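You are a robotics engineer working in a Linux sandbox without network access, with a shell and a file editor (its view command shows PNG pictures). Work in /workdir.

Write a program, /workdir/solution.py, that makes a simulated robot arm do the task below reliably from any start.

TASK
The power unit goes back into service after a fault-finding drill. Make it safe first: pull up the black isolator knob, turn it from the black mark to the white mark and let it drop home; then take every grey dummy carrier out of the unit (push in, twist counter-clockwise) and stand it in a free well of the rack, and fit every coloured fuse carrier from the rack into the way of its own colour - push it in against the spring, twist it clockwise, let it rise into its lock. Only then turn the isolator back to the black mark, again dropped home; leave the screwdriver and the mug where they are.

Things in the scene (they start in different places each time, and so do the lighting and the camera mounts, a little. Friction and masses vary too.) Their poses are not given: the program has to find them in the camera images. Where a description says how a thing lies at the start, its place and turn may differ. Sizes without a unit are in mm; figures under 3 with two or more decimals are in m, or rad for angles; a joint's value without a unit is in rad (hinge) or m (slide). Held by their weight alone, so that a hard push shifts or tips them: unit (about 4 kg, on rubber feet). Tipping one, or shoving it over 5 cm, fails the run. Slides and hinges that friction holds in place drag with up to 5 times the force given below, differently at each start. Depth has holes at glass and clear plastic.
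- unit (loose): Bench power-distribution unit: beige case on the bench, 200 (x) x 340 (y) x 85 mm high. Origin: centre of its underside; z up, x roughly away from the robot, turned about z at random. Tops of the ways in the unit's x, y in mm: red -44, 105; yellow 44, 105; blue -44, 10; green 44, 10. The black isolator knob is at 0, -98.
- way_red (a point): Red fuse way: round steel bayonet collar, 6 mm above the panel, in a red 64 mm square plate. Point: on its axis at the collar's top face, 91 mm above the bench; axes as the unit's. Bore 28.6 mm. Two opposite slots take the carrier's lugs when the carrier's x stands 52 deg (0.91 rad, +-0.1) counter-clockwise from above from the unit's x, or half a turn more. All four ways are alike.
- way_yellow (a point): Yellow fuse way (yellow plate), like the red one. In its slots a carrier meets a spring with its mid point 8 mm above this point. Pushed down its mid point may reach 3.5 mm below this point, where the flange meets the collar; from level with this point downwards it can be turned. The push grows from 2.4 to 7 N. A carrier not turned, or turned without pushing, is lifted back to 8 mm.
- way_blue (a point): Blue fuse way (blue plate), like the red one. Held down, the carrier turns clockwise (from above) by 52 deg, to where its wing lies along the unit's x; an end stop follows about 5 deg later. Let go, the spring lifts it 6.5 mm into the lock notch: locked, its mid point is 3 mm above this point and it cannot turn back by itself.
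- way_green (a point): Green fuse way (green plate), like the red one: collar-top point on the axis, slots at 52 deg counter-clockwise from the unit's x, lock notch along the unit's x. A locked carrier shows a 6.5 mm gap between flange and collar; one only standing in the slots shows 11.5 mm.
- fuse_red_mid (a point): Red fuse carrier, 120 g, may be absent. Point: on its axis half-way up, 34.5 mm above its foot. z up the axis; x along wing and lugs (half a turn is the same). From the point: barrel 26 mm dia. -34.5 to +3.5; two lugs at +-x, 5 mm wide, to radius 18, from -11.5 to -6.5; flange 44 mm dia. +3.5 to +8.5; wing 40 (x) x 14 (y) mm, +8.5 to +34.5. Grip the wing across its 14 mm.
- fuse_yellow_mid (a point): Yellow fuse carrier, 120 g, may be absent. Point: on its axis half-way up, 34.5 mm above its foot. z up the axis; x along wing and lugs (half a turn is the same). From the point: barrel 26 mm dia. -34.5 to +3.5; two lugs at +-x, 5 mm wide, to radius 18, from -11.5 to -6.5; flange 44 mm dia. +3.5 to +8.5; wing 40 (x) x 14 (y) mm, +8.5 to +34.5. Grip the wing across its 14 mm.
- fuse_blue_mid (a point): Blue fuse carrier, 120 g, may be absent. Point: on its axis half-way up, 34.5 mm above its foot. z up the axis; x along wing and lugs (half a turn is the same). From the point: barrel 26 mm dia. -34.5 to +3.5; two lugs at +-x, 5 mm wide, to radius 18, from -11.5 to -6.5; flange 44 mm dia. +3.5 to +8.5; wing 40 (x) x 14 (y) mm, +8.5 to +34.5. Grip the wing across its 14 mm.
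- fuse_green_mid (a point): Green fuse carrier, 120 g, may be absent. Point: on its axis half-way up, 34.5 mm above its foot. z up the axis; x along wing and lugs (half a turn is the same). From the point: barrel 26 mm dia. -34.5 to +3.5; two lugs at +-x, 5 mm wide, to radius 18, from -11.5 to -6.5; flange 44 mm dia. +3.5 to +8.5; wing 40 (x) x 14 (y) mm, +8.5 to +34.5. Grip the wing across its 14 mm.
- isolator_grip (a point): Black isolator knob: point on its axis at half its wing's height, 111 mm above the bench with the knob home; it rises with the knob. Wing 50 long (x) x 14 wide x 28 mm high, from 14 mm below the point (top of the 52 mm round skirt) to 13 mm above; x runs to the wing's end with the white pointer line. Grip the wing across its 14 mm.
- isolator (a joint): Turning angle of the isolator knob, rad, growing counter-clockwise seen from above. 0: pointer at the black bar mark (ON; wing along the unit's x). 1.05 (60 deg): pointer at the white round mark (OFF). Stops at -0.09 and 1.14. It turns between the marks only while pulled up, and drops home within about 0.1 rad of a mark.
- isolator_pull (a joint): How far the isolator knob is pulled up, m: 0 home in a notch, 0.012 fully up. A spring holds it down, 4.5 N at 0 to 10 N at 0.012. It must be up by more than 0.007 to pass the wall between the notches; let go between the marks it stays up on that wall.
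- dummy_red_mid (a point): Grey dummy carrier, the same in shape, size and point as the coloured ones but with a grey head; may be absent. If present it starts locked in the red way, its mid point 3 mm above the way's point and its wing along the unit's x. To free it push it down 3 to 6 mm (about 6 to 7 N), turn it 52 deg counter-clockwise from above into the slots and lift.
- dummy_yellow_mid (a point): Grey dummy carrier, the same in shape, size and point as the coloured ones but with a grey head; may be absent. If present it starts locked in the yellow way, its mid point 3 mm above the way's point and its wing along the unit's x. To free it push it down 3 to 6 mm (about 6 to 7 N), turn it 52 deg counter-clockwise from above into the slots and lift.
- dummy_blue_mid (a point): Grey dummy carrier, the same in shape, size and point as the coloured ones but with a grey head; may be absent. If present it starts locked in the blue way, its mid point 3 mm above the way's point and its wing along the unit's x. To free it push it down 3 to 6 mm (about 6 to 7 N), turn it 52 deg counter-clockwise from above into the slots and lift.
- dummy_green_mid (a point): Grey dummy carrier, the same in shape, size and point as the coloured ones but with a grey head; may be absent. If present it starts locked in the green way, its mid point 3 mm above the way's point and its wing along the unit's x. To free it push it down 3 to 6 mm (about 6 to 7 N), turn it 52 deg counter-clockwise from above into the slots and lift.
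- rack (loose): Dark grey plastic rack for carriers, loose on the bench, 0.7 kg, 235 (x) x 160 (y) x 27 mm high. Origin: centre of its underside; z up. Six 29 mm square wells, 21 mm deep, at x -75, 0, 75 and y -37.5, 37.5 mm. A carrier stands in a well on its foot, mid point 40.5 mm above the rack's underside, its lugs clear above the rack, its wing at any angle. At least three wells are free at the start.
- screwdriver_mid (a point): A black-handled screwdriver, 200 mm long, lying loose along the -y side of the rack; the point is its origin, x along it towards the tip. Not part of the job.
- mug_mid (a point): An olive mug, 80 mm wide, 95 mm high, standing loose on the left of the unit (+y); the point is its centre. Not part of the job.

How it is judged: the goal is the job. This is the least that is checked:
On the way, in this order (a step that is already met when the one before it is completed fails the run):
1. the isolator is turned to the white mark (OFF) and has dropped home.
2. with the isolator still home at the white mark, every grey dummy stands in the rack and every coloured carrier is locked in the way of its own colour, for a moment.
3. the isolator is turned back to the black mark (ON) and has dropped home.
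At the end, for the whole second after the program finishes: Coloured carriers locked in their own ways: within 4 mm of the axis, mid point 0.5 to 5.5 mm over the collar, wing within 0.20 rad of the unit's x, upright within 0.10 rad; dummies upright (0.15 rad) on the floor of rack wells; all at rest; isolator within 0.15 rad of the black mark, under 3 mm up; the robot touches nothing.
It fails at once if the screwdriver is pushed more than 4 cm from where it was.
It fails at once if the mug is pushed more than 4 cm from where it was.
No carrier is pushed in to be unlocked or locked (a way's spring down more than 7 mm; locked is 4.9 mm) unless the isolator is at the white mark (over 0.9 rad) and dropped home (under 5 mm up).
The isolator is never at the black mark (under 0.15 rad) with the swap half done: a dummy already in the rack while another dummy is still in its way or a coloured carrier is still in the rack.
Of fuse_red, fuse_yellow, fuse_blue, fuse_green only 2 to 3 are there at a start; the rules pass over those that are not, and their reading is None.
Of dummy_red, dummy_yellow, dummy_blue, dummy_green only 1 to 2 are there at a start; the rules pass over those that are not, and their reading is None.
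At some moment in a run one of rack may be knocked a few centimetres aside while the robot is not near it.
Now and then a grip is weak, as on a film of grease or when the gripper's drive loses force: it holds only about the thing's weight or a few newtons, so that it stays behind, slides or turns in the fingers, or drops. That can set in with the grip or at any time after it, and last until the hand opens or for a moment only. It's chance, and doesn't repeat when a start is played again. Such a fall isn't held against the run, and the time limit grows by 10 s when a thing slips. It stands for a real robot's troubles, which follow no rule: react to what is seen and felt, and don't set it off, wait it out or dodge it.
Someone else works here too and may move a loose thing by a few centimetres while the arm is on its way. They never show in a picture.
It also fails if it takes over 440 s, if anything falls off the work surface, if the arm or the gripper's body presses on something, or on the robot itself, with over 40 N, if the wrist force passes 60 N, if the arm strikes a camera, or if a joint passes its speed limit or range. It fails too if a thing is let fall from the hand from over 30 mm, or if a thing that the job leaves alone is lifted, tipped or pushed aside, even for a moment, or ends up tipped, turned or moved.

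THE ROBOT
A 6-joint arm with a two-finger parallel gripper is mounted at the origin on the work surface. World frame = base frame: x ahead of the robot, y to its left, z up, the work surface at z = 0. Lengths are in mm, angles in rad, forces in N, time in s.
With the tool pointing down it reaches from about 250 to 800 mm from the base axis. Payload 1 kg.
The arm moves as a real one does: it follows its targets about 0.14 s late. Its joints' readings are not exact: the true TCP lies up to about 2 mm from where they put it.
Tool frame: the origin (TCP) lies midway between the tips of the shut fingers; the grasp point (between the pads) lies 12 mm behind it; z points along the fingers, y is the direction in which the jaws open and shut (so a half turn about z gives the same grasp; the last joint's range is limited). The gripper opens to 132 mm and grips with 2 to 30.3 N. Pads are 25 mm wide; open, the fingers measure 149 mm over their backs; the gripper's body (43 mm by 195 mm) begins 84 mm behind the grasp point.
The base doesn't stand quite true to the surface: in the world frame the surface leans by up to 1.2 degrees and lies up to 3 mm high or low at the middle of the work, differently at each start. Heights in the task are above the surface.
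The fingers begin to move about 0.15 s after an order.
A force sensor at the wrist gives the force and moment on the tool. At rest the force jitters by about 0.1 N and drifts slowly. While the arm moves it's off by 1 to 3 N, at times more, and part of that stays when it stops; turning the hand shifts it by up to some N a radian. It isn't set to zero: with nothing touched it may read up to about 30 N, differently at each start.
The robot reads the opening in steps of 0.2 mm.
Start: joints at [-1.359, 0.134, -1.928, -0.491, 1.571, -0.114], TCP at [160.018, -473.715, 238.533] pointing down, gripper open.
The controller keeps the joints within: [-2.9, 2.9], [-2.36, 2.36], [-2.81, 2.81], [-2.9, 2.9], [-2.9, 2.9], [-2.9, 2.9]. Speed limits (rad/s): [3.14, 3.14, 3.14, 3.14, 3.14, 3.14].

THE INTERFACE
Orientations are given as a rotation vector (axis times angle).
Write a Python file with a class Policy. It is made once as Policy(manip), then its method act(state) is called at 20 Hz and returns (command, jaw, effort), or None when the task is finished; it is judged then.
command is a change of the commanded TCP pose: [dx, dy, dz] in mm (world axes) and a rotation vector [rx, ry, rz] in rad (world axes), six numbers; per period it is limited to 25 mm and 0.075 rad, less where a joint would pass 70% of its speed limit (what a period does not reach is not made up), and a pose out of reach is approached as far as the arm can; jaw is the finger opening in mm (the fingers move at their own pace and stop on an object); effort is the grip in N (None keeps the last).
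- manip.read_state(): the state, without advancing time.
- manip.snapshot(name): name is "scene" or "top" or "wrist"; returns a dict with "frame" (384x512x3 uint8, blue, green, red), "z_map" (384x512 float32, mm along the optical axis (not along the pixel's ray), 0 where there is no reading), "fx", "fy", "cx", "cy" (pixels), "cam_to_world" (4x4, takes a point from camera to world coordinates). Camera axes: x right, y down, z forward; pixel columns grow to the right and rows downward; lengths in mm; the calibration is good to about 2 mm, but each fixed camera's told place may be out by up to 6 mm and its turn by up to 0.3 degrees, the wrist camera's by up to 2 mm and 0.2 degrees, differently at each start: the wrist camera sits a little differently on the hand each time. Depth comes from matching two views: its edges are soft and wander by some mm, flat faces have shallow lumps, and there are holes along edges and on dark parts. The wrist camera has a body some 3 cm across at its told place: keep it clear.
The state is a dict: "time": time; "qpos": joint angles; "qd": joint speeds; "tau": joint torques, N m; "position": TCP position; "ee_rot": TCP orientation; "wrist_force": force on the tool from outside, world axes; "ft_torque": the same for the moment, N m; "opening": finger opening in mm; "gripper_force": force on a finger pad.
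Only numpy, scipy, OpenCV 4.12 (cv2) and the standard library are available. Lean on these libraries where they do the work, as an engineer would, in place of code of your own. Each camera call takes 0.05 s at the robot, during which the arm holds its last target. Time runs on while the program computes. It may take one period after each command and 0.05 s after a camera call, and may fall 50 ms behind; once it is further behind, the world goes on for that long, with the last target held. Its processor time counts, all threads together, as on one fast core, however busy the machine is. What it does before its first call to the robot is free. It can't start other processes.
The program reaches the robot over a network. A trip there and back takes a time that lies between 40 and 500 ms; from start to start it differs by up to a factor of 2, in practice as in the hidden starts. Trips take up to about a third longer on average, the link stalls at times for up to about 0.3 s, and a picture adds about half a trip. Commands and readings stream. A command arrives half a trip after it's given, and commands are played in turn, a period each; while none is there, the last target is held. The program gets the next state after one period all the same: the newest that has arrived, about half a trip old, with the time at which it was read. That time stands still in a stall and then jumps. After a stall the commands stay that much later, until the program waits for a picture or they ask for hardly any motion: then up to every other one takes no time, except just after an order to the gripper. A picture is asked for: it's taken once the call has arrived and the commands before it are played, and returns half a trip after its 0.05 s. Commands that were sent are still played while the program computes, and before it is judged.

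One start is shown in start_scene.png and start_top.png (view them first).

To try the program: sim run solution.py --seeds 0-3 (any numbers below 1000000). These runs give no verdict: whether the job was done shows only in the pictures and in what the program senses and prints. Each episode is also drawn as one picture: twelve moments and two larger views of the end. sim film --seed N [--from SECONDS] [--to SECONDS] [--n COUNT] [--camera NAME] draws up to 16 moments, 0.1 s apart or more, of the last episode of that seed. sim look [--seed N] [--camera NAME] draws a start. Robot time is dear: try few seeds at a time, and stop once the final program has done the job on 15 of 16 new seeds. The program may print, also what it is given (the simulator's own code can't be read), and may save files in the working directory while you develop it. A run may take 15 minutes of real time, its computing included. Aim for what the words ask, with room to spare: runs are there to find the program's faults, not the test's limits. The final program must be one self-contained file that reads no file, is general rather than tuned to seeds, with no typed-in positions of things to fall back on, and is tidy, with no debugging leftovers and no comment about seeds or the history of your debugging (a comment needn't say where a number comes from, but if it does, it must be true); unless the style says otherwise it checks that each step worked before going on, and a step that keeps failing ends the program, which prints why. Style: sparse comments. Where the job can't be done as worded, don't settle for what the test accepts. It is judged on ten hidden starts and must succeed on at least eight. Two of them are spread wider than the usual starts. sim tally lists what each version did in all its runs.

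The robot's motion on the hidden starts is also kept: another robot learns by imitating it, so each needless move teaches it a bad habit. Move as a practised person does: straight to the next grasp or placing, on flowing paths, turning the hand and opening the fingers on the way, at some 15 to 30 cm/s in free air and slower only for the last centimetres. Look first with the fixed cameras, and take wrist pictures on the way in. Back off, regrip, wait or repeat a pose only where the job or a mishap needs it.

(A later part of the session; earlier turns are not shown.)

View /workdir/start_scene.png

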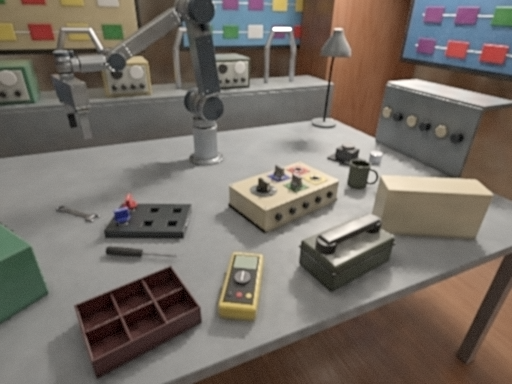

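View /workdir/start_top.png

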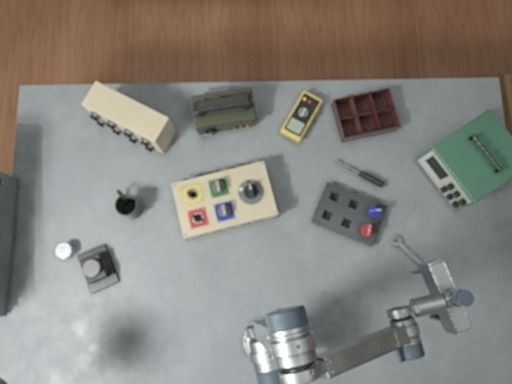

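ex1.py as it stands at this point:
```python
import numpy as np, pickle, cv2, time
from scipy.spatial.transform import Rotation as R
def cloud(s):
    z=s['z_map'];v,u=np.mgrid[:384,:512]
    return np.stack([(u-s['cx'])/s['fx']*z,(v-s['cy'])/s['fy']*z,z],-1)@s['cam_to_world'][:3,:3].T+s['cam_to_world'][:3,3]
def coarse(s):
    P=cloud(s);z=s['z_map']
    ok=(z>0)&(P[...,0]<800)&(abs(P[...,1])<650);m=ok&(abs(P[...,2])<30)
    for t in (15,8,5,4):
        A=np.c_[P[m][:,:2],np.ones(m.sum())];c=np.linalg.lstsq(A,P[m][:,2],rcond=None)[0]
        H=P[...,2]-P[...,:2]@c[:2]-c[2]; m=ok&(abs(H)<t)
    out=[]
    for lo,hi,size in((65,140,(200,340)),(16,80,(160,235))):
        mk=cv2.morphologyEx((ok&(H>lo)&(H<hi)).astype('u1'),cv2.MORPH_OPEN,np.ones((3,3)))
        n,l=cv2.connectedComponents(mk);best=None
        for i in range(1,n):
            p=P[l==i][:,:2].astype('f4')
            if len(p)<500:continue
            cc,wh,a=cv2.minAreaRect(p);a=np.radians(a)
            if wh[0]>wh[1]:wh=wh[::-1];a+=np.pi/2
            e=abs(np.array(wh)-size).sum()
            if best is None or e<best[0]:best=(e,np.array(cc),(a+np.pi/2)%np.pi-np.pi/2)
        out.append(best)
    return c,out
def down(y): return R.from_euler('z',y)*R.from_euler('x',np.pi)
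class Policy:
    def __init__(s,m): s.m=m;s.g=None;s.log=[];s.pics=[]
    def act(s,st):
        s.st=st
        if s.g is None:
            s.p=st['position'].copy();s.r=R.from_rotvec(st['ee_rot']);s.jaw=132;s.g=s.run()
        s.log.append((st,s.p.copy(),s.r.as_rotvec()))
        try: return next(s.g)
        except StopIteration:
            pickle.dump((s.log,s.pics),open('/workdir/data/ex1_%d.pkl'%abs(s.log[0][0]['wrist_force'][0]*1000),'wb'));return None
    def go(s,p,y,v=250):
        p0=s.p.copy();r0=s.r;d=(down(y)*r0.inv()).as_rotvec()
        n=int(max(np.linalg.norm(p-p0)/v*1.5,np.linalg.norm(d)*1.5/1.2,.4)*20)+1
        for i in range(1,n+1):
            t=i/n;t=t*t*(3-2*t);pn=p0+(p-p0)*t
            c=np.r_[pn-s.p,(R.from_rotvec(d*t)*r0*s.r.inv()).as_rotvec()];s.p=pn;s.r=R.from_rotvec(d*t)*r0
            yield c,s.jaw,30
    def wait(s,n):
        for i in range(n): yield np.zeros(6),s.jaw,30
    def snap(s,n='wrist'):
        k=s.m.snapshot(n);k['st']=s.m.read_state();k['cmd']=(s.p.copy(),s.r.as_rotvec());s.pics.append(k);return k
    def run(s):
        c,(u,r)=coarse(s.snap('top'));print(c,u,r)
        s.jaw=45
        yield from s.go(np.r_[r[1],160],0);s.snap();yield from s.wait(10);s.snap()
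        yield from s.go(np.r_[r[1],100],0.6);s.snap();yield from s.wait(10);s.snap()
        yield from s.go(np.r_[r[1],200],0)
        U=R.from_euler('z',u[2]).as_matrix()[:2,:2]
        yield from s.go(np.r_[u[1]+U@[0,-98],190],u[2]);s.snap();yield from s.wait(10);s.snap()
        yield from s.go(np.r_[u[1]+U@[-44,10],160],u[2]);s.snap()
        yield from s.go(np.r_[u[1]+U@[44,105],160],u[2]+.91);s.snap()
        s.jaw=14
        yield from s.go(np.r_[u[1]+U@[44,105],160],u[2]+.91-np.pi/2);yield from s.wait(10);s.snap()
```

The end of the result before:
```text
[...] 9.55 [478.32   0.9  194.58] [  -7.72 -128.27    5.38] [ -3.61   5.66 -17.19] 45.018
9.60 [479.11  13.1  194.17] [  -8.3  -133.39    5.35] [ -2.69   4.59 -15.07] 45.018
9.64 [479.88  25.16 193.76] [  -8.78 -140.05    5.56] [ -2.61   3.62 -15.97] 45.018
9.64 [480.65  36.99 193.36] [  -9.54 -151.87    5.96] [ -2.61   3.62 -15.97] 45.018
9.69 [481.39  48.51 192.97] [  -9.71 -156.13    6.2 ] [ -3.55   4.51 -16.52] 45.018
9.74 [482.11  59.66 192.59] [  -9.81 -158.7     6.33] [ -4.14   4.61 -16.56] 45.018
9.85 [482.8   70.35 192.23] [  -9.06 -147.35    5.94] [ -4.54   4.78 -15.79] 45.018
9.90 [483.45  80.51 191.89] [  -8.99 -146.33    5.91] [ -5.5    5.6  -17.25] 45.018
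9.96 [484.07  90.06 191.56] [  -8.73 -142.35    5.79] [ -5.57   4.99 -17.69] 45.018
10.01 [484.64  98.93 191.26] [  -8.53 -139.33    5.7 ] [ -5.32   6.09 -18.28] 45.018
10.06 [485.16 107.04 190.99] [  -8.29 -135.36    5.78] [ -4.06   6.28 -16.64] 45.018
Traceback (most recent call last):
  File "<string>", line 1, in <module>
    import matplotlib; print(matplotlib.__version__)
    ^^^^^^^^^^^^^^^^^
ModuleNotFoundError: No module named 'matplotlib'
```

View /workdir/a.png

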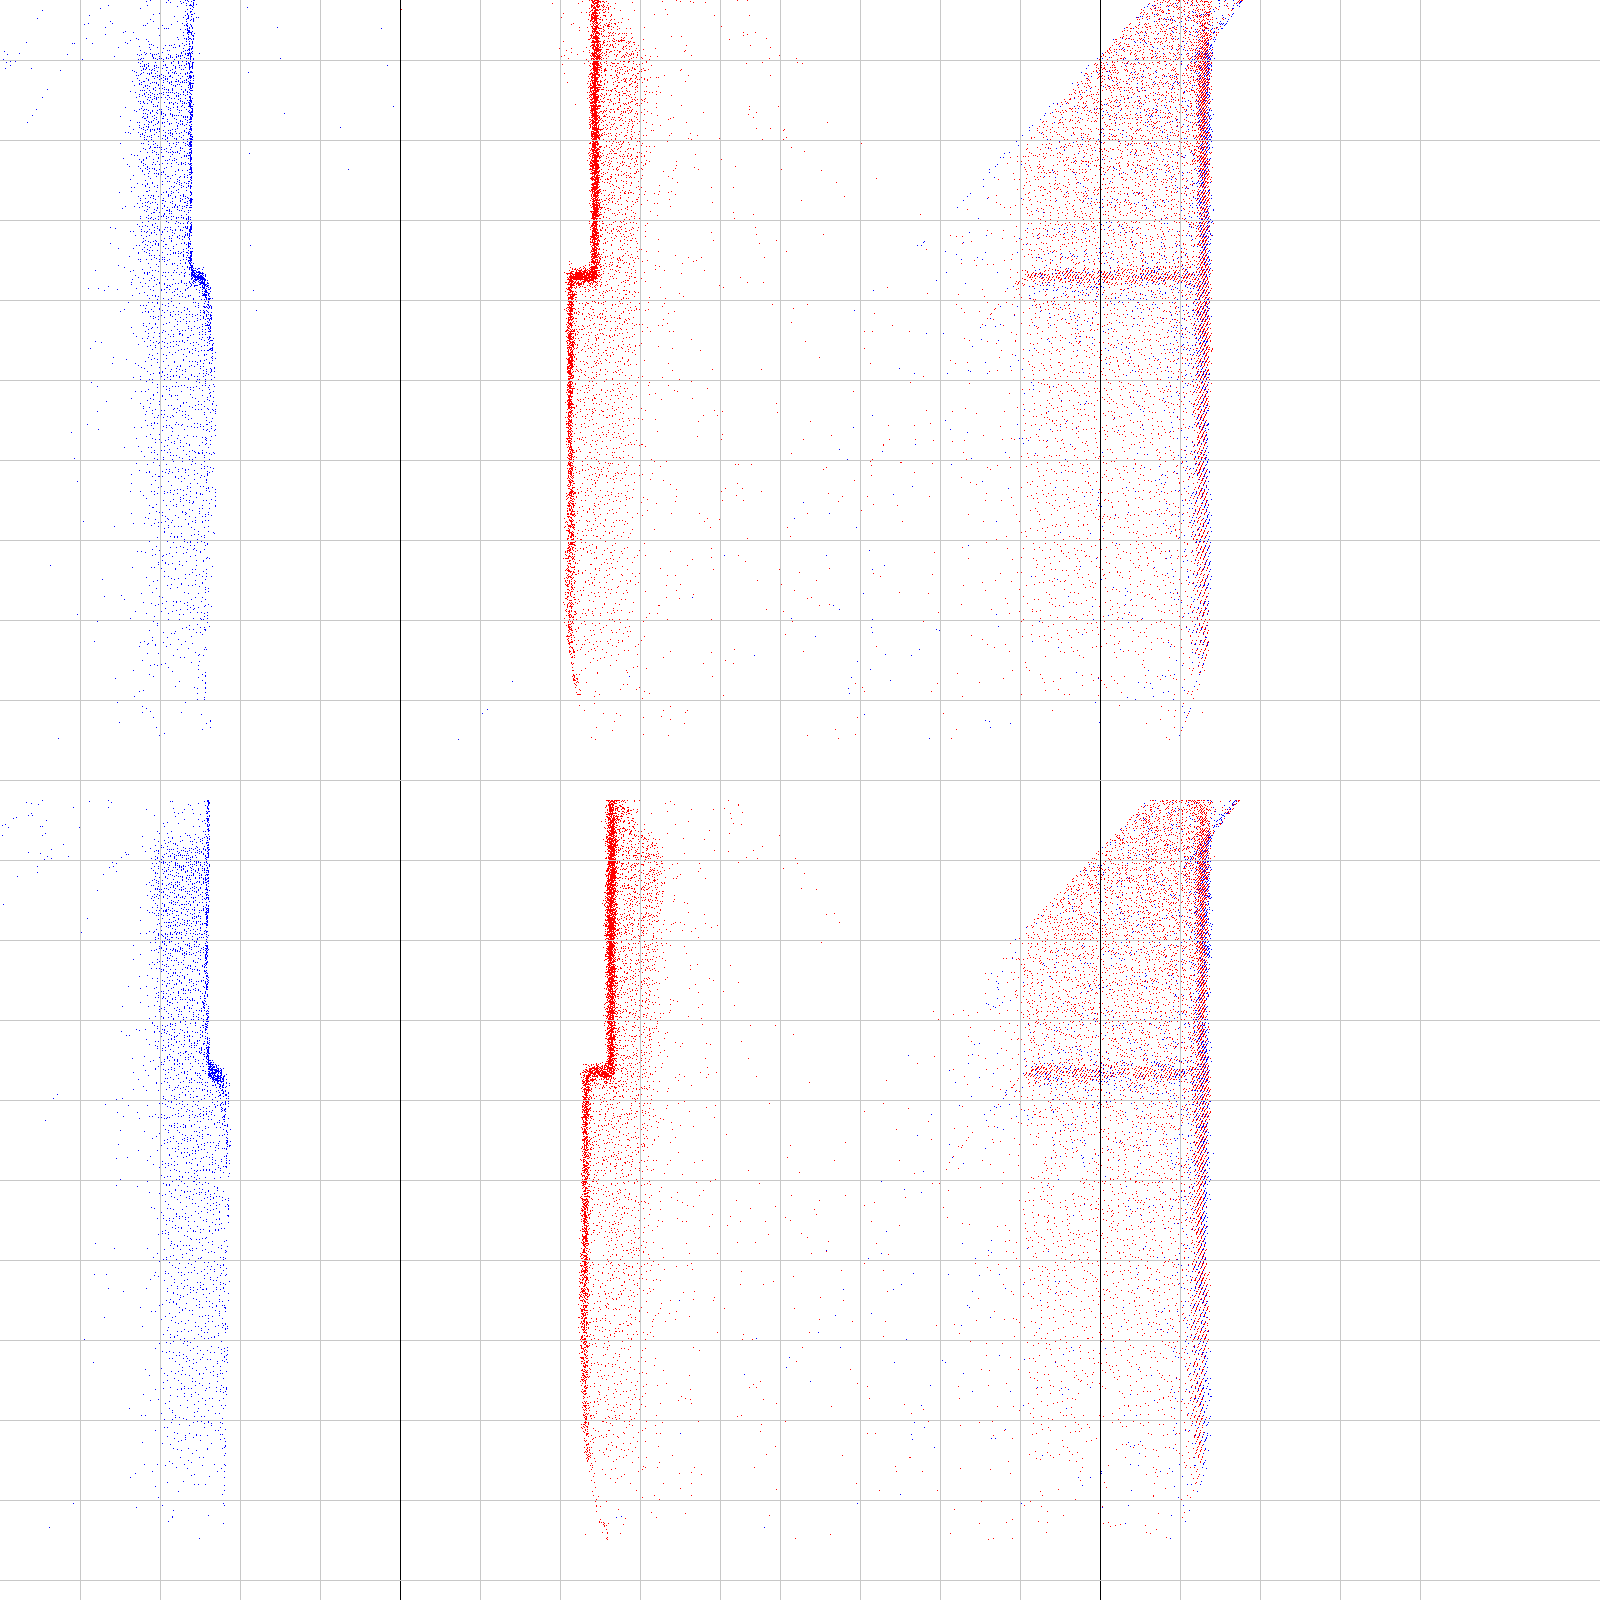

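```bash
cd /workdir; python3 - <<'E'
s=open('ex1.py').read()
s=s[:s.index('    def run(s):')].replace('ex1_','ex2_').replace("s.p=st['position'].copy();s.r=R.from_rotvec(st['ee_rot'])","s.p=np.array([160.018,-473.715,238.533]);s.r=down(st['qpos'][0]-st['qpos'][5])")
s+='''    def lin(s,d,v,stop=None):
        n=int(np.linalg.norm(d)/v*20);d=np.array(d)/n
        for i in range(n):
            if stop and stop(): return
            s.p=s.p+d;yield np.r_[d,0,0,0],s.jaw,30
    def run(s):
        c,(u,r)=coarse(s.snap('top'))
        s.jaw=0
        U=R.from_euler('z',u[2]).as_matrix()[:2,:2];xy=u[1]+U@[-70,-40]
        yield from s.go(np.r_[xy,190],u[2]);k=s.snap();P=cloud(k)
        z=np.median(P[np.linalg.norm(P[...,:2]-xy-U@[30,-5],axis=-1)<60][:,2]);print(z)
        yield from s.lin([0,0,-40],60);yield from s.wait(25)
        yield from s.lin([0,0,-30],20);yield from s.wait(25)
        yield from s.lin([0,0,20],20);
        yield from s.lin([0,0,z+4-s.p[2]],40);yield from s.wait(15)
        f=s.st['wrist_force'][2]
        yield from s.lin([0,0,-12],3,lambda:s.st['wrist_force'][2]-f>10);yield from s.wait(25)
        yield from s.lin([0,0,20],20);yield from s.wait(15)
'''
open('ex2.py','w').write(s)
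E
sim run ex2.py --seeds 1; python3 - <<'E'
import pickle,glob,numpy as np
from scipy.spatial.transform import Rotation as R
np.set_printoptions(precision=2,suppress=True,linewidth=170)
log,pics=pickle.load(open(glob.glob('/workdir/data/ex2_*')[0],'rb'))
for st,p,r in log[80::2]: print('%.2f'%st['time'],p[2].round(1),st['position'][2].round(2),st['position']-p,(R.from_rotvec(st['ee_rot'])*R.from_rotvec(r).inv()).as_rotvec()*1e3,st['wrist_force'],st['opening'],round(st['gripper_force'],1))
E
```

```text
seed 1: ran (22.25 s)
  peaks (forces smoothed over 0.04 s; joint_speed as a share of its limit): {'wrist_N': 0.51, 'joint_speed': 0.25}
  printed:
    219.87653221000886
seed 1 drawn, picture: /workdir/pics/film_7_1.png
1 run
4.34 190.5 194.23 [-20.04 -49.1    3.74] [  0.17  -0.67 -86.54] [ 3.98 -3.98 -3.55] 0.549 0.0
4.44 190.2 193.37 [-16.83 -40.43   3.19] [  0.18  -0.66 -71.03] [ 3.36 -3.93 -3.61] 0.549 0.0
4.54 190.0 192.71 [-12.49 -31.06   2.69] [  0.28  -0.96 -54.9 ] [ 4.43 -3.27 -3.38] 0.549 0.0
5.23 186.9 190.03 [-0.11 -0.24  3.11] [ 0.05 -0.12 -0.38] [ 3.55 -2.79 -4.02] 0.549 0.0
5.34 180.8 190.06 [-0.03 -0.18  9.29] [ 0.07 -0.21 -0.34] [ 3.54 -3.02 -4.11] 0.549 0.0
5.44 174.6 190.05 [-0.01 -0.12 15.43] [ 0.06 -0.18 -0.24] [ 3.65 -3.04 -3.89] 0.549 0.0
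5.54 168.5 190.02 [ 0.07 -0.04 21.56] [ 0.13 -0.4  -0.14] [ 3.72 -3.   -3.81] 0.549 0.0
5.62 162.3 189.79 [ 1.33  0.41 27.49] [ 1.37 -4.21 -0.05] [ 3.   -2.68 -4.  ] 0.549 0.0
5.73 156.2 185.33 [ 2.73  0.88 29.18] [ 2.32 -7.16 -0.01] [ 3.27 -2.2  -3.8 ] 0.549 0.0
5.82 150.0 178.89 [ 1.45  0.47 28.89] [ 1.05 -3.22 -0.02] [ 2.98 -2.98 -4.83] 0.549 0.0
5.91 150.0 172.36 [ 0.61  0.19 22.36] [ 0.3  -0.91 -0.02] [ 2.84 -2.26 -4.66] 0.549 0.0
6.02 150.0 165.55 [ 0.42  0.13 15.55] [ 0.2  -0.59 -0.02] [ 3.42 -2.47 -4.22] 0.549 0.0
6.13 150.0 158.32 [0.29 0.09 8.32] [ 0.15 -0.45 -0.02] [ 3.95 -2.56 -4.34] 0.549 0.0
6.24 150.0 152.05 [-0.21 -0.07  2.05] [-0.46  1.42 -0.02] [ 3.33 -2.46 -4.03] 0.549 0.0
6.33 150.0 150.03 [-0.36 -0.12  0.03] [-0.62  1.92 -0.02] [ 3.12 -2.69 -4.67] 0.549 0.0
6.42 150.0 150.18 [0.06 0.01 0.18] [-0.03  0.09 -0.02] [ 3.37 -2.86 -3.98] 0.549 0.0
6.53 150.0 150.31 [0.23 0.07 0.31] [ 0.23 -0.71 -0.01] [ 3.59 -3.16 -4.24] 0.549 0.0
6.63 150.0 150.34 [0.26 0.08 0.34] [ 0.29 -0.88 -0.02] [ 3.5  -2.84 -4.25] 0.549 0.0
6.71 150.0 150.34 [0.27 0.08 0.34] [ 0.3  -0.91 -0.02] [ 3.39 -2.87 -4.14] 0.549 0.0
6.82 150.0 150.13 [0.03 0.01 0.13] [ 0.14 -0.41 -0.01] [ 3.49 -2.86 -4.52] 0.549 0.0
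6.92 150.0 150.07 [-0.04 -0.02  0.07] [ 0.09 -0.25 -0.01] [ 3.59 -2.76 -4.17] 0.549 0.0
7.02 150.0 150.06 [-0.05 -0.02  0.06] [ 0.08 -0.25 -0.02] [ 3.67 -2.81 -4.06] 0.549 0.0
7.12 149.0 150.06 [-0.05 -0.02  1.06] [ 0.09 -0.25 -0.02] [ 3.36 -2.82 -4.12] 0.549 0.0
7.23 147.0 150.06 [-0.05 -0.02  3.06] [ 0.08 -0.25 -0.01] [ 3.6  -2.91 -4.17] 0.549 0.0
7.32 145.0 150.06 [-0.05 -0.02  5.06] [ 0.09 -0.25 -0.02] [ 3.62 -2.91 -4.  ] 0.549 0.0
7.43 143.0 149.87 [-0.08 -0.03  6.87] [-0.05  0.17 -0.02] [ 3.7  -2.76 -3.93] 0.549 0.0
7.53 141.0 149.46 [0.07 0.02 8.46] [ 0.05 -0.15 -0.02] [ 3.37 -2.93 -4.34] 0.549 0.0
7.61 139.0 148.6 [0.03 0.01 9.6 ] [ 0.06 -0.16 -0.01] [ 3.36 -2.86 -4.31] 0.549 0.0
7.73 137.0 146.33 [-0.06 -0.02  9.33] [-0.04  0.13 -0.02] [ 3.46 -3.17 -3.53] 0.549 0.0
7.81 135.0 144.83 [-0.07 -0.03  9.83] [-0.08  0.26 -0.02] [ 3.5  -2.77 -3.65] 0.549 0.0
7.89 133.0 143.19 [-0.06 -0.03 10.19] [-0.08  0.24 -0.02] [ 3.62 -3.04 -4.27] 0.549 0.0
8.02 131.0 140.75 [-0.03 -0.01  9.75] [-0.03  0.11 -0.02] [ 3.52 -2.79 -3.54] 0.549 0.0
8.12 129.0 138.78 [-0.01 -0.01  9.78] [-0.    0.02 -0.02] [ 3.59 -2.9  -3.79] 0.549 0.0
8.22 127.0 136.8 [-0.   -0.01  9.8 ] [ 0.01 -0.02 -0.02] [ 3.67 -2.56 -4.59] 0.549 0.0
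8.31 125.0 134.98 [ 0.   -0.    9.98] [ 0.02 -0.05 -0.02] [ 3.13 -2.72 -3.78] 0.549 0.0
8.43 123.0 132.49 [-0.01 -0.01  9.49] [ 0.01  0.   -0.02] [ 3.56 -2.77 -4.18] 0.549 0.0
8.52 121.0 130.99 [-0.01 -0.01  9.99] [-0.    0.02 -0.02] [ 3.11 -2.94 -3.94] 0.549 0.0
8.64 120.0 128.78 [0.04 0.01 8.78] [ 0.06 -0.18 -0.02] [ 3.22 -2.92 -3.98] 0.549 0.0
8.72 120.0 127.18 [0.04 0.01 7.18] [ 0.07 -0.2  -0.02] [ 3.56 -3.03 -4.27] 0.549 0.0
8.82 120.0 125.16 [ 0.01 -0.    5.16] [ 0.04 -0.1  -0.02] [ 3.57 -3.38 -4.09] 0.549 0.0
8.93 120.0 123.15 [ 0.01 -0.    3.15] [ 0.03 -0.07 -0.02] [ 2.94 -2.92 -4.31] 0.549 0.0
9.03 120.0 121.18 [-0.04 -0.02  1.18] [-0.05  0.15 -0.02] [ 3.56 -3.32 -4.52] 0.549 0.0
9.11 120.0 120.14 [-0.18 -0.06  0.14] [-0.24  0.75 -0.02] [ 3.63 -3.39 -4.29] 0.549 0.0
9.21 120.0 120.01 [-0.05 -0.02  0.01] [-0.06  0.18 -0.02] [ 3.56 -3.2  -3.92] 0.549 0.0
9.29 120.0 120.07 [0.03 0.01 0.07] [ 0.06 -0.17 -0.01] [ 3.44 -2.78 -4.07] 0.549 0.0
9.39 120.0 120.09 [0.05 0.01 0.09] [ 0.1  -0.28 -0.02] [ 3.52 -3.03 -4.11] 0.549 0.0
9.54 120.0 120.09 [0.06 0.01 0.09] [ 0.1  -0.3  -0.02] [ 3.66 -3.03 -4.2 ] 0.549 0.0
9.63 120.0 120.09 [0.06 0.01 0.09] [ 0.1  -0.3  -0.02] [ 3.8  -2.96 -4.27] 0.549 0.0
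9.73 120.0 120.09 [0.06 0.02 0.09] [ 0.1  -0.3  -0.01] [ 3.54 -3.06 -4.02] 0.549 0.0
9.75 120.0 120.09 [0.06 0.01 0.09] [ 0.1  -0.3  -0.02] [ 3.59 -3.15 -3.94] 0.549 0.0
9.93 122.0 120.09 [ 0.06  0.02 -1.91] [ 0.11 -0.3  -0.02] [ 3.52 -3.06 -3.96] 0.549 0.0
10.01 124.0 120.09 [ 0.06  0.01 -3.91] [ 0.1  -0.3  -0.02] [ 3.57 -3.09 -4.12] 0.549 0.0
10.13 126.0 120.09 [ 0.06  0.01 -5.91] [ 0.1  -0.3  -0.02] [ 3.39 -3.07 -4.02] 0.549 0.0
10.21 128.0 120.09 [ 0.06  0.01 -7.91] [ 0.1  -0.3  -0.02] [ 3.48 -2.96 -3.96] 0.549 0.0
10.32 130.0 120.09 [ 0.06  0.02 -9.91] [ 0.1  -0.3  -0.02] [ 3.59 -3.14 -4.01] 0.549 0.0
10.44 132.0 119.39 [ -1.24  -0.41 -12.61] [-1.73  5.36 -0.02] [ 3.67 -3.1  -3.8 ] 0.549 0.0
10.53 134.0 120.49 [ -2.    -0.65 -13.51] [-2.27  7.01 -0.02] [ 3.58 -3.27 -4.31] 0.549 0.0
10.59 136.0 122.01 [ -2.41  -0.74 -13.99] [-2.25  6.96  0.09] [ 3.83 -2.96 -4.74] 0.549 0.0
10.72 138.0 126.3 [ -1.39  -0.22 -11.7 ] [-1.06  3.28  0.5 ] [ 3.4  -3.16 -4.66] 0.549 0.0
10.81 140.0 128.68 [ -0.78  -0.02 -11.32] [-0.52  1.62  0.5 ] [ 3.2  -2.76 -4.44] 0.549 0.0
10.91 144.1 131.03 [ -0.51   0.07 -13.07] [-0.29  0.91  0.5 ] [ 3.9  -2.77 -4.09] 0.549 0.0
11.02 148.2 133.38 [ -0.35   0.12 -14.8 ] [-0.17  0.52  0.5 ] [ 3.46 -3.06 -4.27] 0.549 0.0
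11.12 152.3 135.68 [ -0.24   0.15 -16.6 ] [-0.07  0.24  0.5 ] [ 3.66 -2.86 -4.66] 0.549 0.0
11.23 156.4 137.91 [ -0.17   0.17 -18.45] [-0.03  0.1   0.5 ] [ 3.43 -3.   -4.19] 0.549 0.0
11.32 160.5 140.06 [ -0.31   0.13 -20.4 ] [-0.24  0.75  0.5 ] [ 3.54 -2.58 -4.55] 0.549 0.0
11.43 164.5 143.7 [ -0.23   0.15 -20.85] [-0.17  0.53  0.5 ] [ 3.74 -3.03 -5.01] 0.549 0.0
11.52 168.6 147.59 [ -0.06   0.21 -21.05] [ 0.06 -0.17  0.5 ] [ 3.8  -3.59 -4.46] 0.549 0.0
11.62 172.7 152.07 [ -0.03   0.22 -20.66] [ 0.13 -0.38  0.5 ] [ 3.3  -3.37 -4.55] 0.549 0.0
11.73 176.8 156.45 [ -0.06   0.21 -20.38] [ 0.09 -0.27  0.5 ] [ 3.7  -3.45 -4.53] 0.549 0.0
11.80 180.9 159.15 [ -0.07   0.21 -21.77] [ 0.07 -0.21  0.5 ] [ 3.6  -2.79 -4.39] 0.549 0.0
11.91 185.0 163.55 [ -0.07   0.21 -21.45] [ 0.05 -0.15  0.51] [ 3.32 -2.79 -3.77] 0.549 0.0
12.03 189.1 168.65 [ -0.08   0.2  -20.45] [ 0.04 -0.11  0.5 ] [ 4.15 -3.3  -4.21] 0.549 0.0
12.13 193.2 172.74 [ -0.08   0.2  -20.45] [ 0.04 -0.09  0.5 ] [ 3.6  -2.93 -4.71] 0.549 0.0
12.23 197.3 176.82 [ -0.08   0.2  -20.46] [ 0.03 -0.08  0.5 ] [ 3.24 -2.37 -4.12] 0.549 0.0
12.33 201.4 180.91 [ -0.08   0.2  -20.46] [ 0.03 -0.08  0.5 ] [ 4.04 -3.64 -4.38] 0.549 0.0
12.43 205.5 185.0 [ -0.08   0.2  -20.46] [ 0.03 -0.07  0.5 ] [ 3.54 -3.56 -4.05] 0.549 0.0
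12.53 209.6 189.09 [ -0.08   0.2  -20.46] [ 0.03 -0.08  0.5 ] [ 3.31 -3.16 -3.89] 0.549 0.0
12.62 213.6 192.84 [ -0.08   0.2  -20.8 ] [ 0.03 -0.07  0.5 ] [ 3.54 -2.94 -4.09] 0.549 0.0
12.71 217.7 196.25 [ -0.08   0.2  -21.49] [ 0.03 -0.07  0.5 ] [ 3.31 -3.45 -3.43] 0.549 0.0
12.82 221.8 201.03 [ -0.08   0.2  -20.8 ] [ 0.03 -0.07  0.5 ] [ 3.47 -2.95 -4.12] 0.549 0.0
12.94 223.9 205.8 [ -0.08   0.2  -18.08] [ 0.03 -0.07  0.5 ] [ 4.15 -2.66 -4.01] 0.549 0.0
13.03 223.9 209.55 [ -0.08   0.2  -14.33] [ 0.03 -0.07  0.5 ] [ 3.32 -3.06 -3.73] 0.549 0.0
13.13 223.9 213.64 [ -0.08   0.19 -10.23] [-0.06 -0.1   0.5 ] [ 3.74 -2.49 -3.64] 0.549 0.0
13.22 223.9 217.39 [-0.07  0.16 -6.48] [-0.19 -0.14  0.5 ] [ 4.13 -3.12 -4.13] 0.549 0.0
13.25 223.9 218.42 [-0.07  0.16 -5.46] [-0.19 -0.14  0.5 ] [ 4.21 -2.34 -4.11] 0.549 0.0
13.35 223.9 222.3 [ 0.13  0.22 -1.58] [ 0.11 -1.06  0.5 ] [ 4.03 -3.08 -4.26] 0.549 0.0
13.52 223.9 223.77 [-0.04  0.16 -0.1 ] [-0.09 -0.43  0.5 ] [ 3.57 -2.82 -4.15] 0.549 0.0
13.63 223.9 223.67 [-0.18  0.12 -0.21] [-0.31  0.22  0.5 ] [ 3.58 -3.18 -4.39] 0.549 0.0
13.74 223.6 223.64 [-0.21  0.11  0.07] [-0.35  0.35  0.5 ] [ 3.83 -3.09 -4.16] 0.549 0.0
13.82 223.3 223.64 [-0.22  0.11  0.36] [-0.36  0.37  0.5 ] [ 3.61 -2.87 -4.43] 0.549 0.0
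13.93 223.0 223.64 [-0.22  0.11  0.67] [-0.35  0.37  0.5 ] [ 3.66 -2.87 -4.2 ] 0.549 0.0
14.03 222.7 223.64 [-0.22  0.11  0.97] [-0.36  0.37  0.5 ] [ 3.78 -2.75 -4.39] 0.549 0.0
14.12 222.4 223.64 [-0.22  0.11  1.27] [-0.36  0.37  0.5 ] [ 3.83 -2.84 -4.25] 0.549 0.0
14.21 222.1 223.64 [-0.22  0.11  1.57] [-0.36  0.37  0.5 ] [ 3.62 -2.93 -4.23] 0.549 0.0
14.27 221.8 223.64 [-0.22  0.11  1.86] [-0.36  0.37  0.5 ] [ 3.73 -3.01 -4.35] 0.549 0.0
14.37 221.5 223.64 [-0.22  0.11  2.17] [-0.36  0.37  0.5 ] [ 3.63 -2.95 -4.38] 0.549 0.0
14.51 221.2 224.06 [0.37 0.21 2.89] [ 0.48 -2.19  0.31] [ 3.56 -2.59 -4.6 ] 0.549 0.0
14.60 220.9 224.29 [0.75 0.15 3.42] [ 0.93 -3.58 -0.11] [ 3.73 -2.79 -4.49] 0.549 0.0
14.68 220.6 224.46 [0.99 0.18 3.89] [ 1.26 -4.61 -0.2 ] [ 3.76 -2.86 -4.52] 0.549 0.0
14.78 220.3 224.67 [1.26 0.27 4.4 ] [ 1.67 -5.88 -0.2 ] [ 3.77 -2.93 -4.53] 0.549 0.0
14.93 220.0 223.27 [0.85 0.14 3.3 ] [ 1.04 -3.93 -0.2 ] [ 3.37 -3.18 -4.27] 0.549 0.0
15.03 219.7 221.96 [ 0.4  -0.01  2.29] [ 0.35 -1.81 -0.2 ] [ 3.6  -3.46 -4.12] 0.549 0.0
15.13 219.4 221.31 [ 0.27 -0.05  1.94] [ 0.12 -1.11 -0.2 ] [ 3.5  -3.31 -4.02] 0.549 0.0
15.23 219.1 220.83 [ 0.2  -0.08  1.75] [ 0.   -0.73 -0.2 ] [ 3.3  -3.07 -4.14] 0.549 0.0
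15.31 218.8 220.51 [ 0.15 -0.09  1.74] [-0.06 -0.54 -0.2 ] [ 3.47 -2.99 -4.47] 0.549 0.0
15.41 218.5 220.13 [ 0.11 -0.1   1.65] [-0.12 -0.37 -0.2 ] [ 3.67 -3.22 -4.19] 0.549 0.0
15.53 218.2 219.73 [ 0.08 -0.11  1.56] [-0.15 -0.27 -0.2 ] [ 3.47 -3.04 -4.23] 0.549 0.0
15.62 217.9 219.43 [ 0.07 -0.12  1.56] [-0.16 -0.22 -0.2 ] [ 3.51 -3.21 -4.28] 0.549 0.0
15.72 217.6 219.12 [ 0.07 -0.12  1.54] [-0.17 -0.2  -0.2 ] [ 3.63 -3.06 -4.43] 0.549 0.0
15.82 217.3 218.81 [ 0.06 -0.12  1.54] [-0.18 -0.18 -0.2 ] [ 3.52 -3.15 -4.55] 0.549 0.0
15.94 217.0 218.43 [ 0.06 -0.12  1.46] [-0.18 -0.17 -0.2 ] [ 3.56 -3.16 -4.19] 0.549 0.0
16.00 216.7 218.25 [ 0.05 -0.12  1.58] [-0.18 -0.16 -0.2 ] [ 3.35 -3.32 -4.29] 0.549 0.0
16.13 216.4 217.85 [ 0.05 -0.12  1.48] [-0.18 -0.16 -0.2 ] [ 3.05 -3.14 -4.28] 0.549 0.0
16.20 216.1 217.65 [ 0.05 -0.12  1.58] [-0.19 -0.16 -0.2 ] [ 3.01 -3.1  -4.21] 0.549 0.0
16.32 215.8 217.28 [ 0.05 -0.12  1.5 ] [-0.19 -0.16 -0.2 ] [ 3.48 -2.99 -4.04] 0.549 0.0
16.44 215.5 216.93 [ 0.05 -0.12  1.45] [-0.19 -0.16 -0.2 ] [ 3.34 -3.12 -4.13] 0.549 0.0
16.52 215.2 216.68 [ 0.05 -0.12  1.5 ] [-0.18 -0.16 -0.2 ] [ 3.26 -3.15 -4.41] 0.549 0.0
16.62 214.9 216.37 [ 0.05 -0.12  1.5 ] [-0.19 -0.15 -0.2 ] [ 3.35 -3.06 -4.07] 0.549 0.0
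16.73 214.6 216.05 [ 0.05 -0.12  1.47] [-0.19 -0.15 -0.2 ] [ 3.38 -3.03 -3.95] 0.549 0.0
16.82 214.3 215.78 [ 0.05 -0.12  1.5 ] [-0.19 -0.15 -0.2 ] [ 3.23 -3.14 -4.2 ] 0.549 0.0
16.93 214.0 215.45 [ 0.04 -0.07  1.47] [ 0.04 -0.08 -0.2 ] [ 3.48 -3.05 -4.04] 0.549 0.0
17.04 213.7 215.13 [ 0.04 -0.07  1.45] [ 0.04 -0.08 -0.2 ] [ 3.23 -3.3  -4.16] 0.549 0.0
17.13 213.4 214.85 [ 0.04 -0.08  1.47] [ 0.04 -0.08 -0.2 ] [ 3.16 -3.   -3.97] 0.549 0.0
17.21 213.1 214.63 [ 0.04 -0.07  1.55] [ 0.04 -0.08 -0.2 ] [ 3.19 -2.72 -4.1 ] 0.549 0.0
17.30 212.8 214.35 [ 0.04 -0.07  1.57] [ 0.04 -0.08 -0.2 ] [ 3.21 -2.9  -4.11] 0.549 0.0
17.35 212.5 214.2 [ 0.04 -0.07  1.72] [ 0.04 -0.08 -0.2 ] [ 3.41 -3.03 -4.45] 0.549 0.0
17.49 212.2 213.78 [ 0.03 -0.07  1.6 ] [ 0.04 -0.08 -0.2 ] [ 3.68 -3.09 -4.08] 0.549 0.0
17.55 211.9 213.6 [ 0.04 -0.07  1.72] [ 0.04 -0.08 -0.2 ] [ 3.5  -2.95 -4.24] 0.549 0.0
17.65 211.9 213.3 [ 0.03 -0.07  1.42] [ 0.05 -0.08 -0.2 ] [ 3.34 -3.1  -4.16] 0.549 0.0
17.82 211.9 212.78 [ 0.04 -0.07  0.9 ] [ 0.04 -0.08 -0.2 ] [ 3.5  -2.77 -4.16] 0.549 0.0
17.93 211.9 212.48 [ 0.04 -0.07  0.6 ] [ 0.05 -0.08 -0.2 ] [ 3.5  -2.83 -4.03] 0.549 0.0
18.02 211.9 212.18 [ 0.04 -0.07  0.3 ] [ 0.04 -0.08 -0.2 ] [ 3.54 -2.8  -4.12] 0.549 0.0
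18.14 211.9 211.91 [ 0.01 -0.08  0.03] [ 0.01  0.04 -0.2 ] [ 3.51 -3.06 -4.21] 0.549 0.0
18.23 211.9 211.88 [ 0.03 -0.08  0.  ] [ 0.03 -0.03 -0.2 ] [ 3.41 -2.97 -3.99] 0.549 0.0
18.33 211.9 211.89 [ 0.04 -0.07  0.01] [ 0.05 -0.1  -0.2 ] [ 3.54 -3.03 -4.16] 0.549 0.0
18.44 211.9 211.89 [ 0.04 -0.07  0.02] [ 0.06 -0.12 -0.2 ] [ 3.49 -2.9  -3.83] 0.549 0.0
18.50 211.9 211.89 [ 0.05 -0.07  0.02] [ 0.06 -0.12 -0.2 ] [ 3.42 -3.04 -3.92] 0.549 0.0
18.58 211.9 211.89 [ 0.04 -0.07  0.02] [ 0.05 -0.12 -0.2 ] [ 3.55 -3.05 -3.91] 0.549 0.0
18.72 211.9 211.89 [ 0.04 -0.07  0.02] [ 0.06 -0.12 -0.2 ] [ 3.53 -2.88 -4.  ] 0.549 0.0
18.82 211.9 211.89 [ 0.04 -0.07  0.02] [ 0.05 -0.12 -0.2 ] [ 3.37 -3.05 -4.04] 0.549 0.0
18.90 212.9 211.89 [ 0.05 -0.07 -0.98] [ 0.06 -0.12 -0.2 ] [ 3.54 -3.03 -3.88] 0.549 0.0
18.98 214.9 211.89 [ 0.04 -0.07 -2.98] [ 0.05 -0.11 -0.2 ] [ 3.42 -3.08 -3.98] 0.549 0.0
19.12 216.9 211.89 [ 0.05 -0.07 -4.98] [ 0.06 -0.12 -0.21] [ 3.35 -2.93 -4.12] 0.549 0.0
19.23 218.9 211.89 [ 0.04 -0.07 -6.98] [ 0.06 -0.12 -0.2 ] [ 3.53 -3.09 -4.2 ] 0.549 0.0
19.32 220.9 211.89 [ 0.05 -0.07 -8.98] [ 0.06 -0.12 -0.41] [ 3.44 -3.06 -4.07] 0.549 0.0
19.40 222.9 211.42 [ -0.57  -0.27 -11.46] [-0.87  2.74 -0.41] [ 3.91 -3.57 -4.31] 0.549 0.0
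19.54 224.9 211.17 [ -1.82  -0.68 -13.71] [-2.7   8.39 -0.41] [ 3.41 -3.78 -4.7 ] 0.549 0.0
19.62 226.9 213.83 [ -1.2   -0.47 -13.05] [-1.88  5.86 -0.41] [ 3.16 -3.17 -4.22] 0.549 0.0
19.70 228.9 216.56 [ -0.57  -0.27 -12.32] [-0.98  3.09 -0.41] [ 2.92 -3.7  -3.86] 0.549 0.0
19.79 230.9 219.21 [ -0.26  -0.17 -11.67] [-0.44  1.41 -0.41] [ 4.01 -3.63 -4.45] 0.549 0.0
19.93 231.9 222.3 [-0.14 -0.13 -9.58] [-0.19  0.65 -0.41] [ 3.52 -3.27 -4.85] 0.549 0.0
19.99 231.9 223.75 [-0.09 -0.11 -8.12] [-0.12  0.42 -0.41] [ 3.34 -3.28 -4.44] 0.549 0.0
20.12 231.9 226.57 [-0.02 -0.09 -5.3 ] [-0.03  0.14 -0.41] [ 3.15 -2.76 -4.25] 0.549 0.0
20.22 231.9 228.46 [-0.   -0.08 -3.41] [ 0.    0.05 -0.41] [ 3.24 -2.52 -4.17] 0.549 0.0
20.34 231.9 230.93 [ 0.1  -0.05 -0.94] [ 0.14 -0.38 -0.41] [ 3.65 -2.97 -4.48] 0.549 0.0
20.42 231.9 231.75 [ 0.18 -0.03 -0.13] [ 0.28 -0.8  -0.41] [ 3.83 -2.72 -4.59] 0.549 0.0
20.54 231.9 231.79 [ 0.01 -0.08 -0.09] [ 0.04 -0.06 -0.41] [ 3.65 -2.91 -4.37] 0.549 0.0
20.64 231.9 231.76 [-0.03 -0.1  -0.12] [-0.03  0.14 -0.41] [ 3.67 -2.96 -4.51] 0.549 0.0
```

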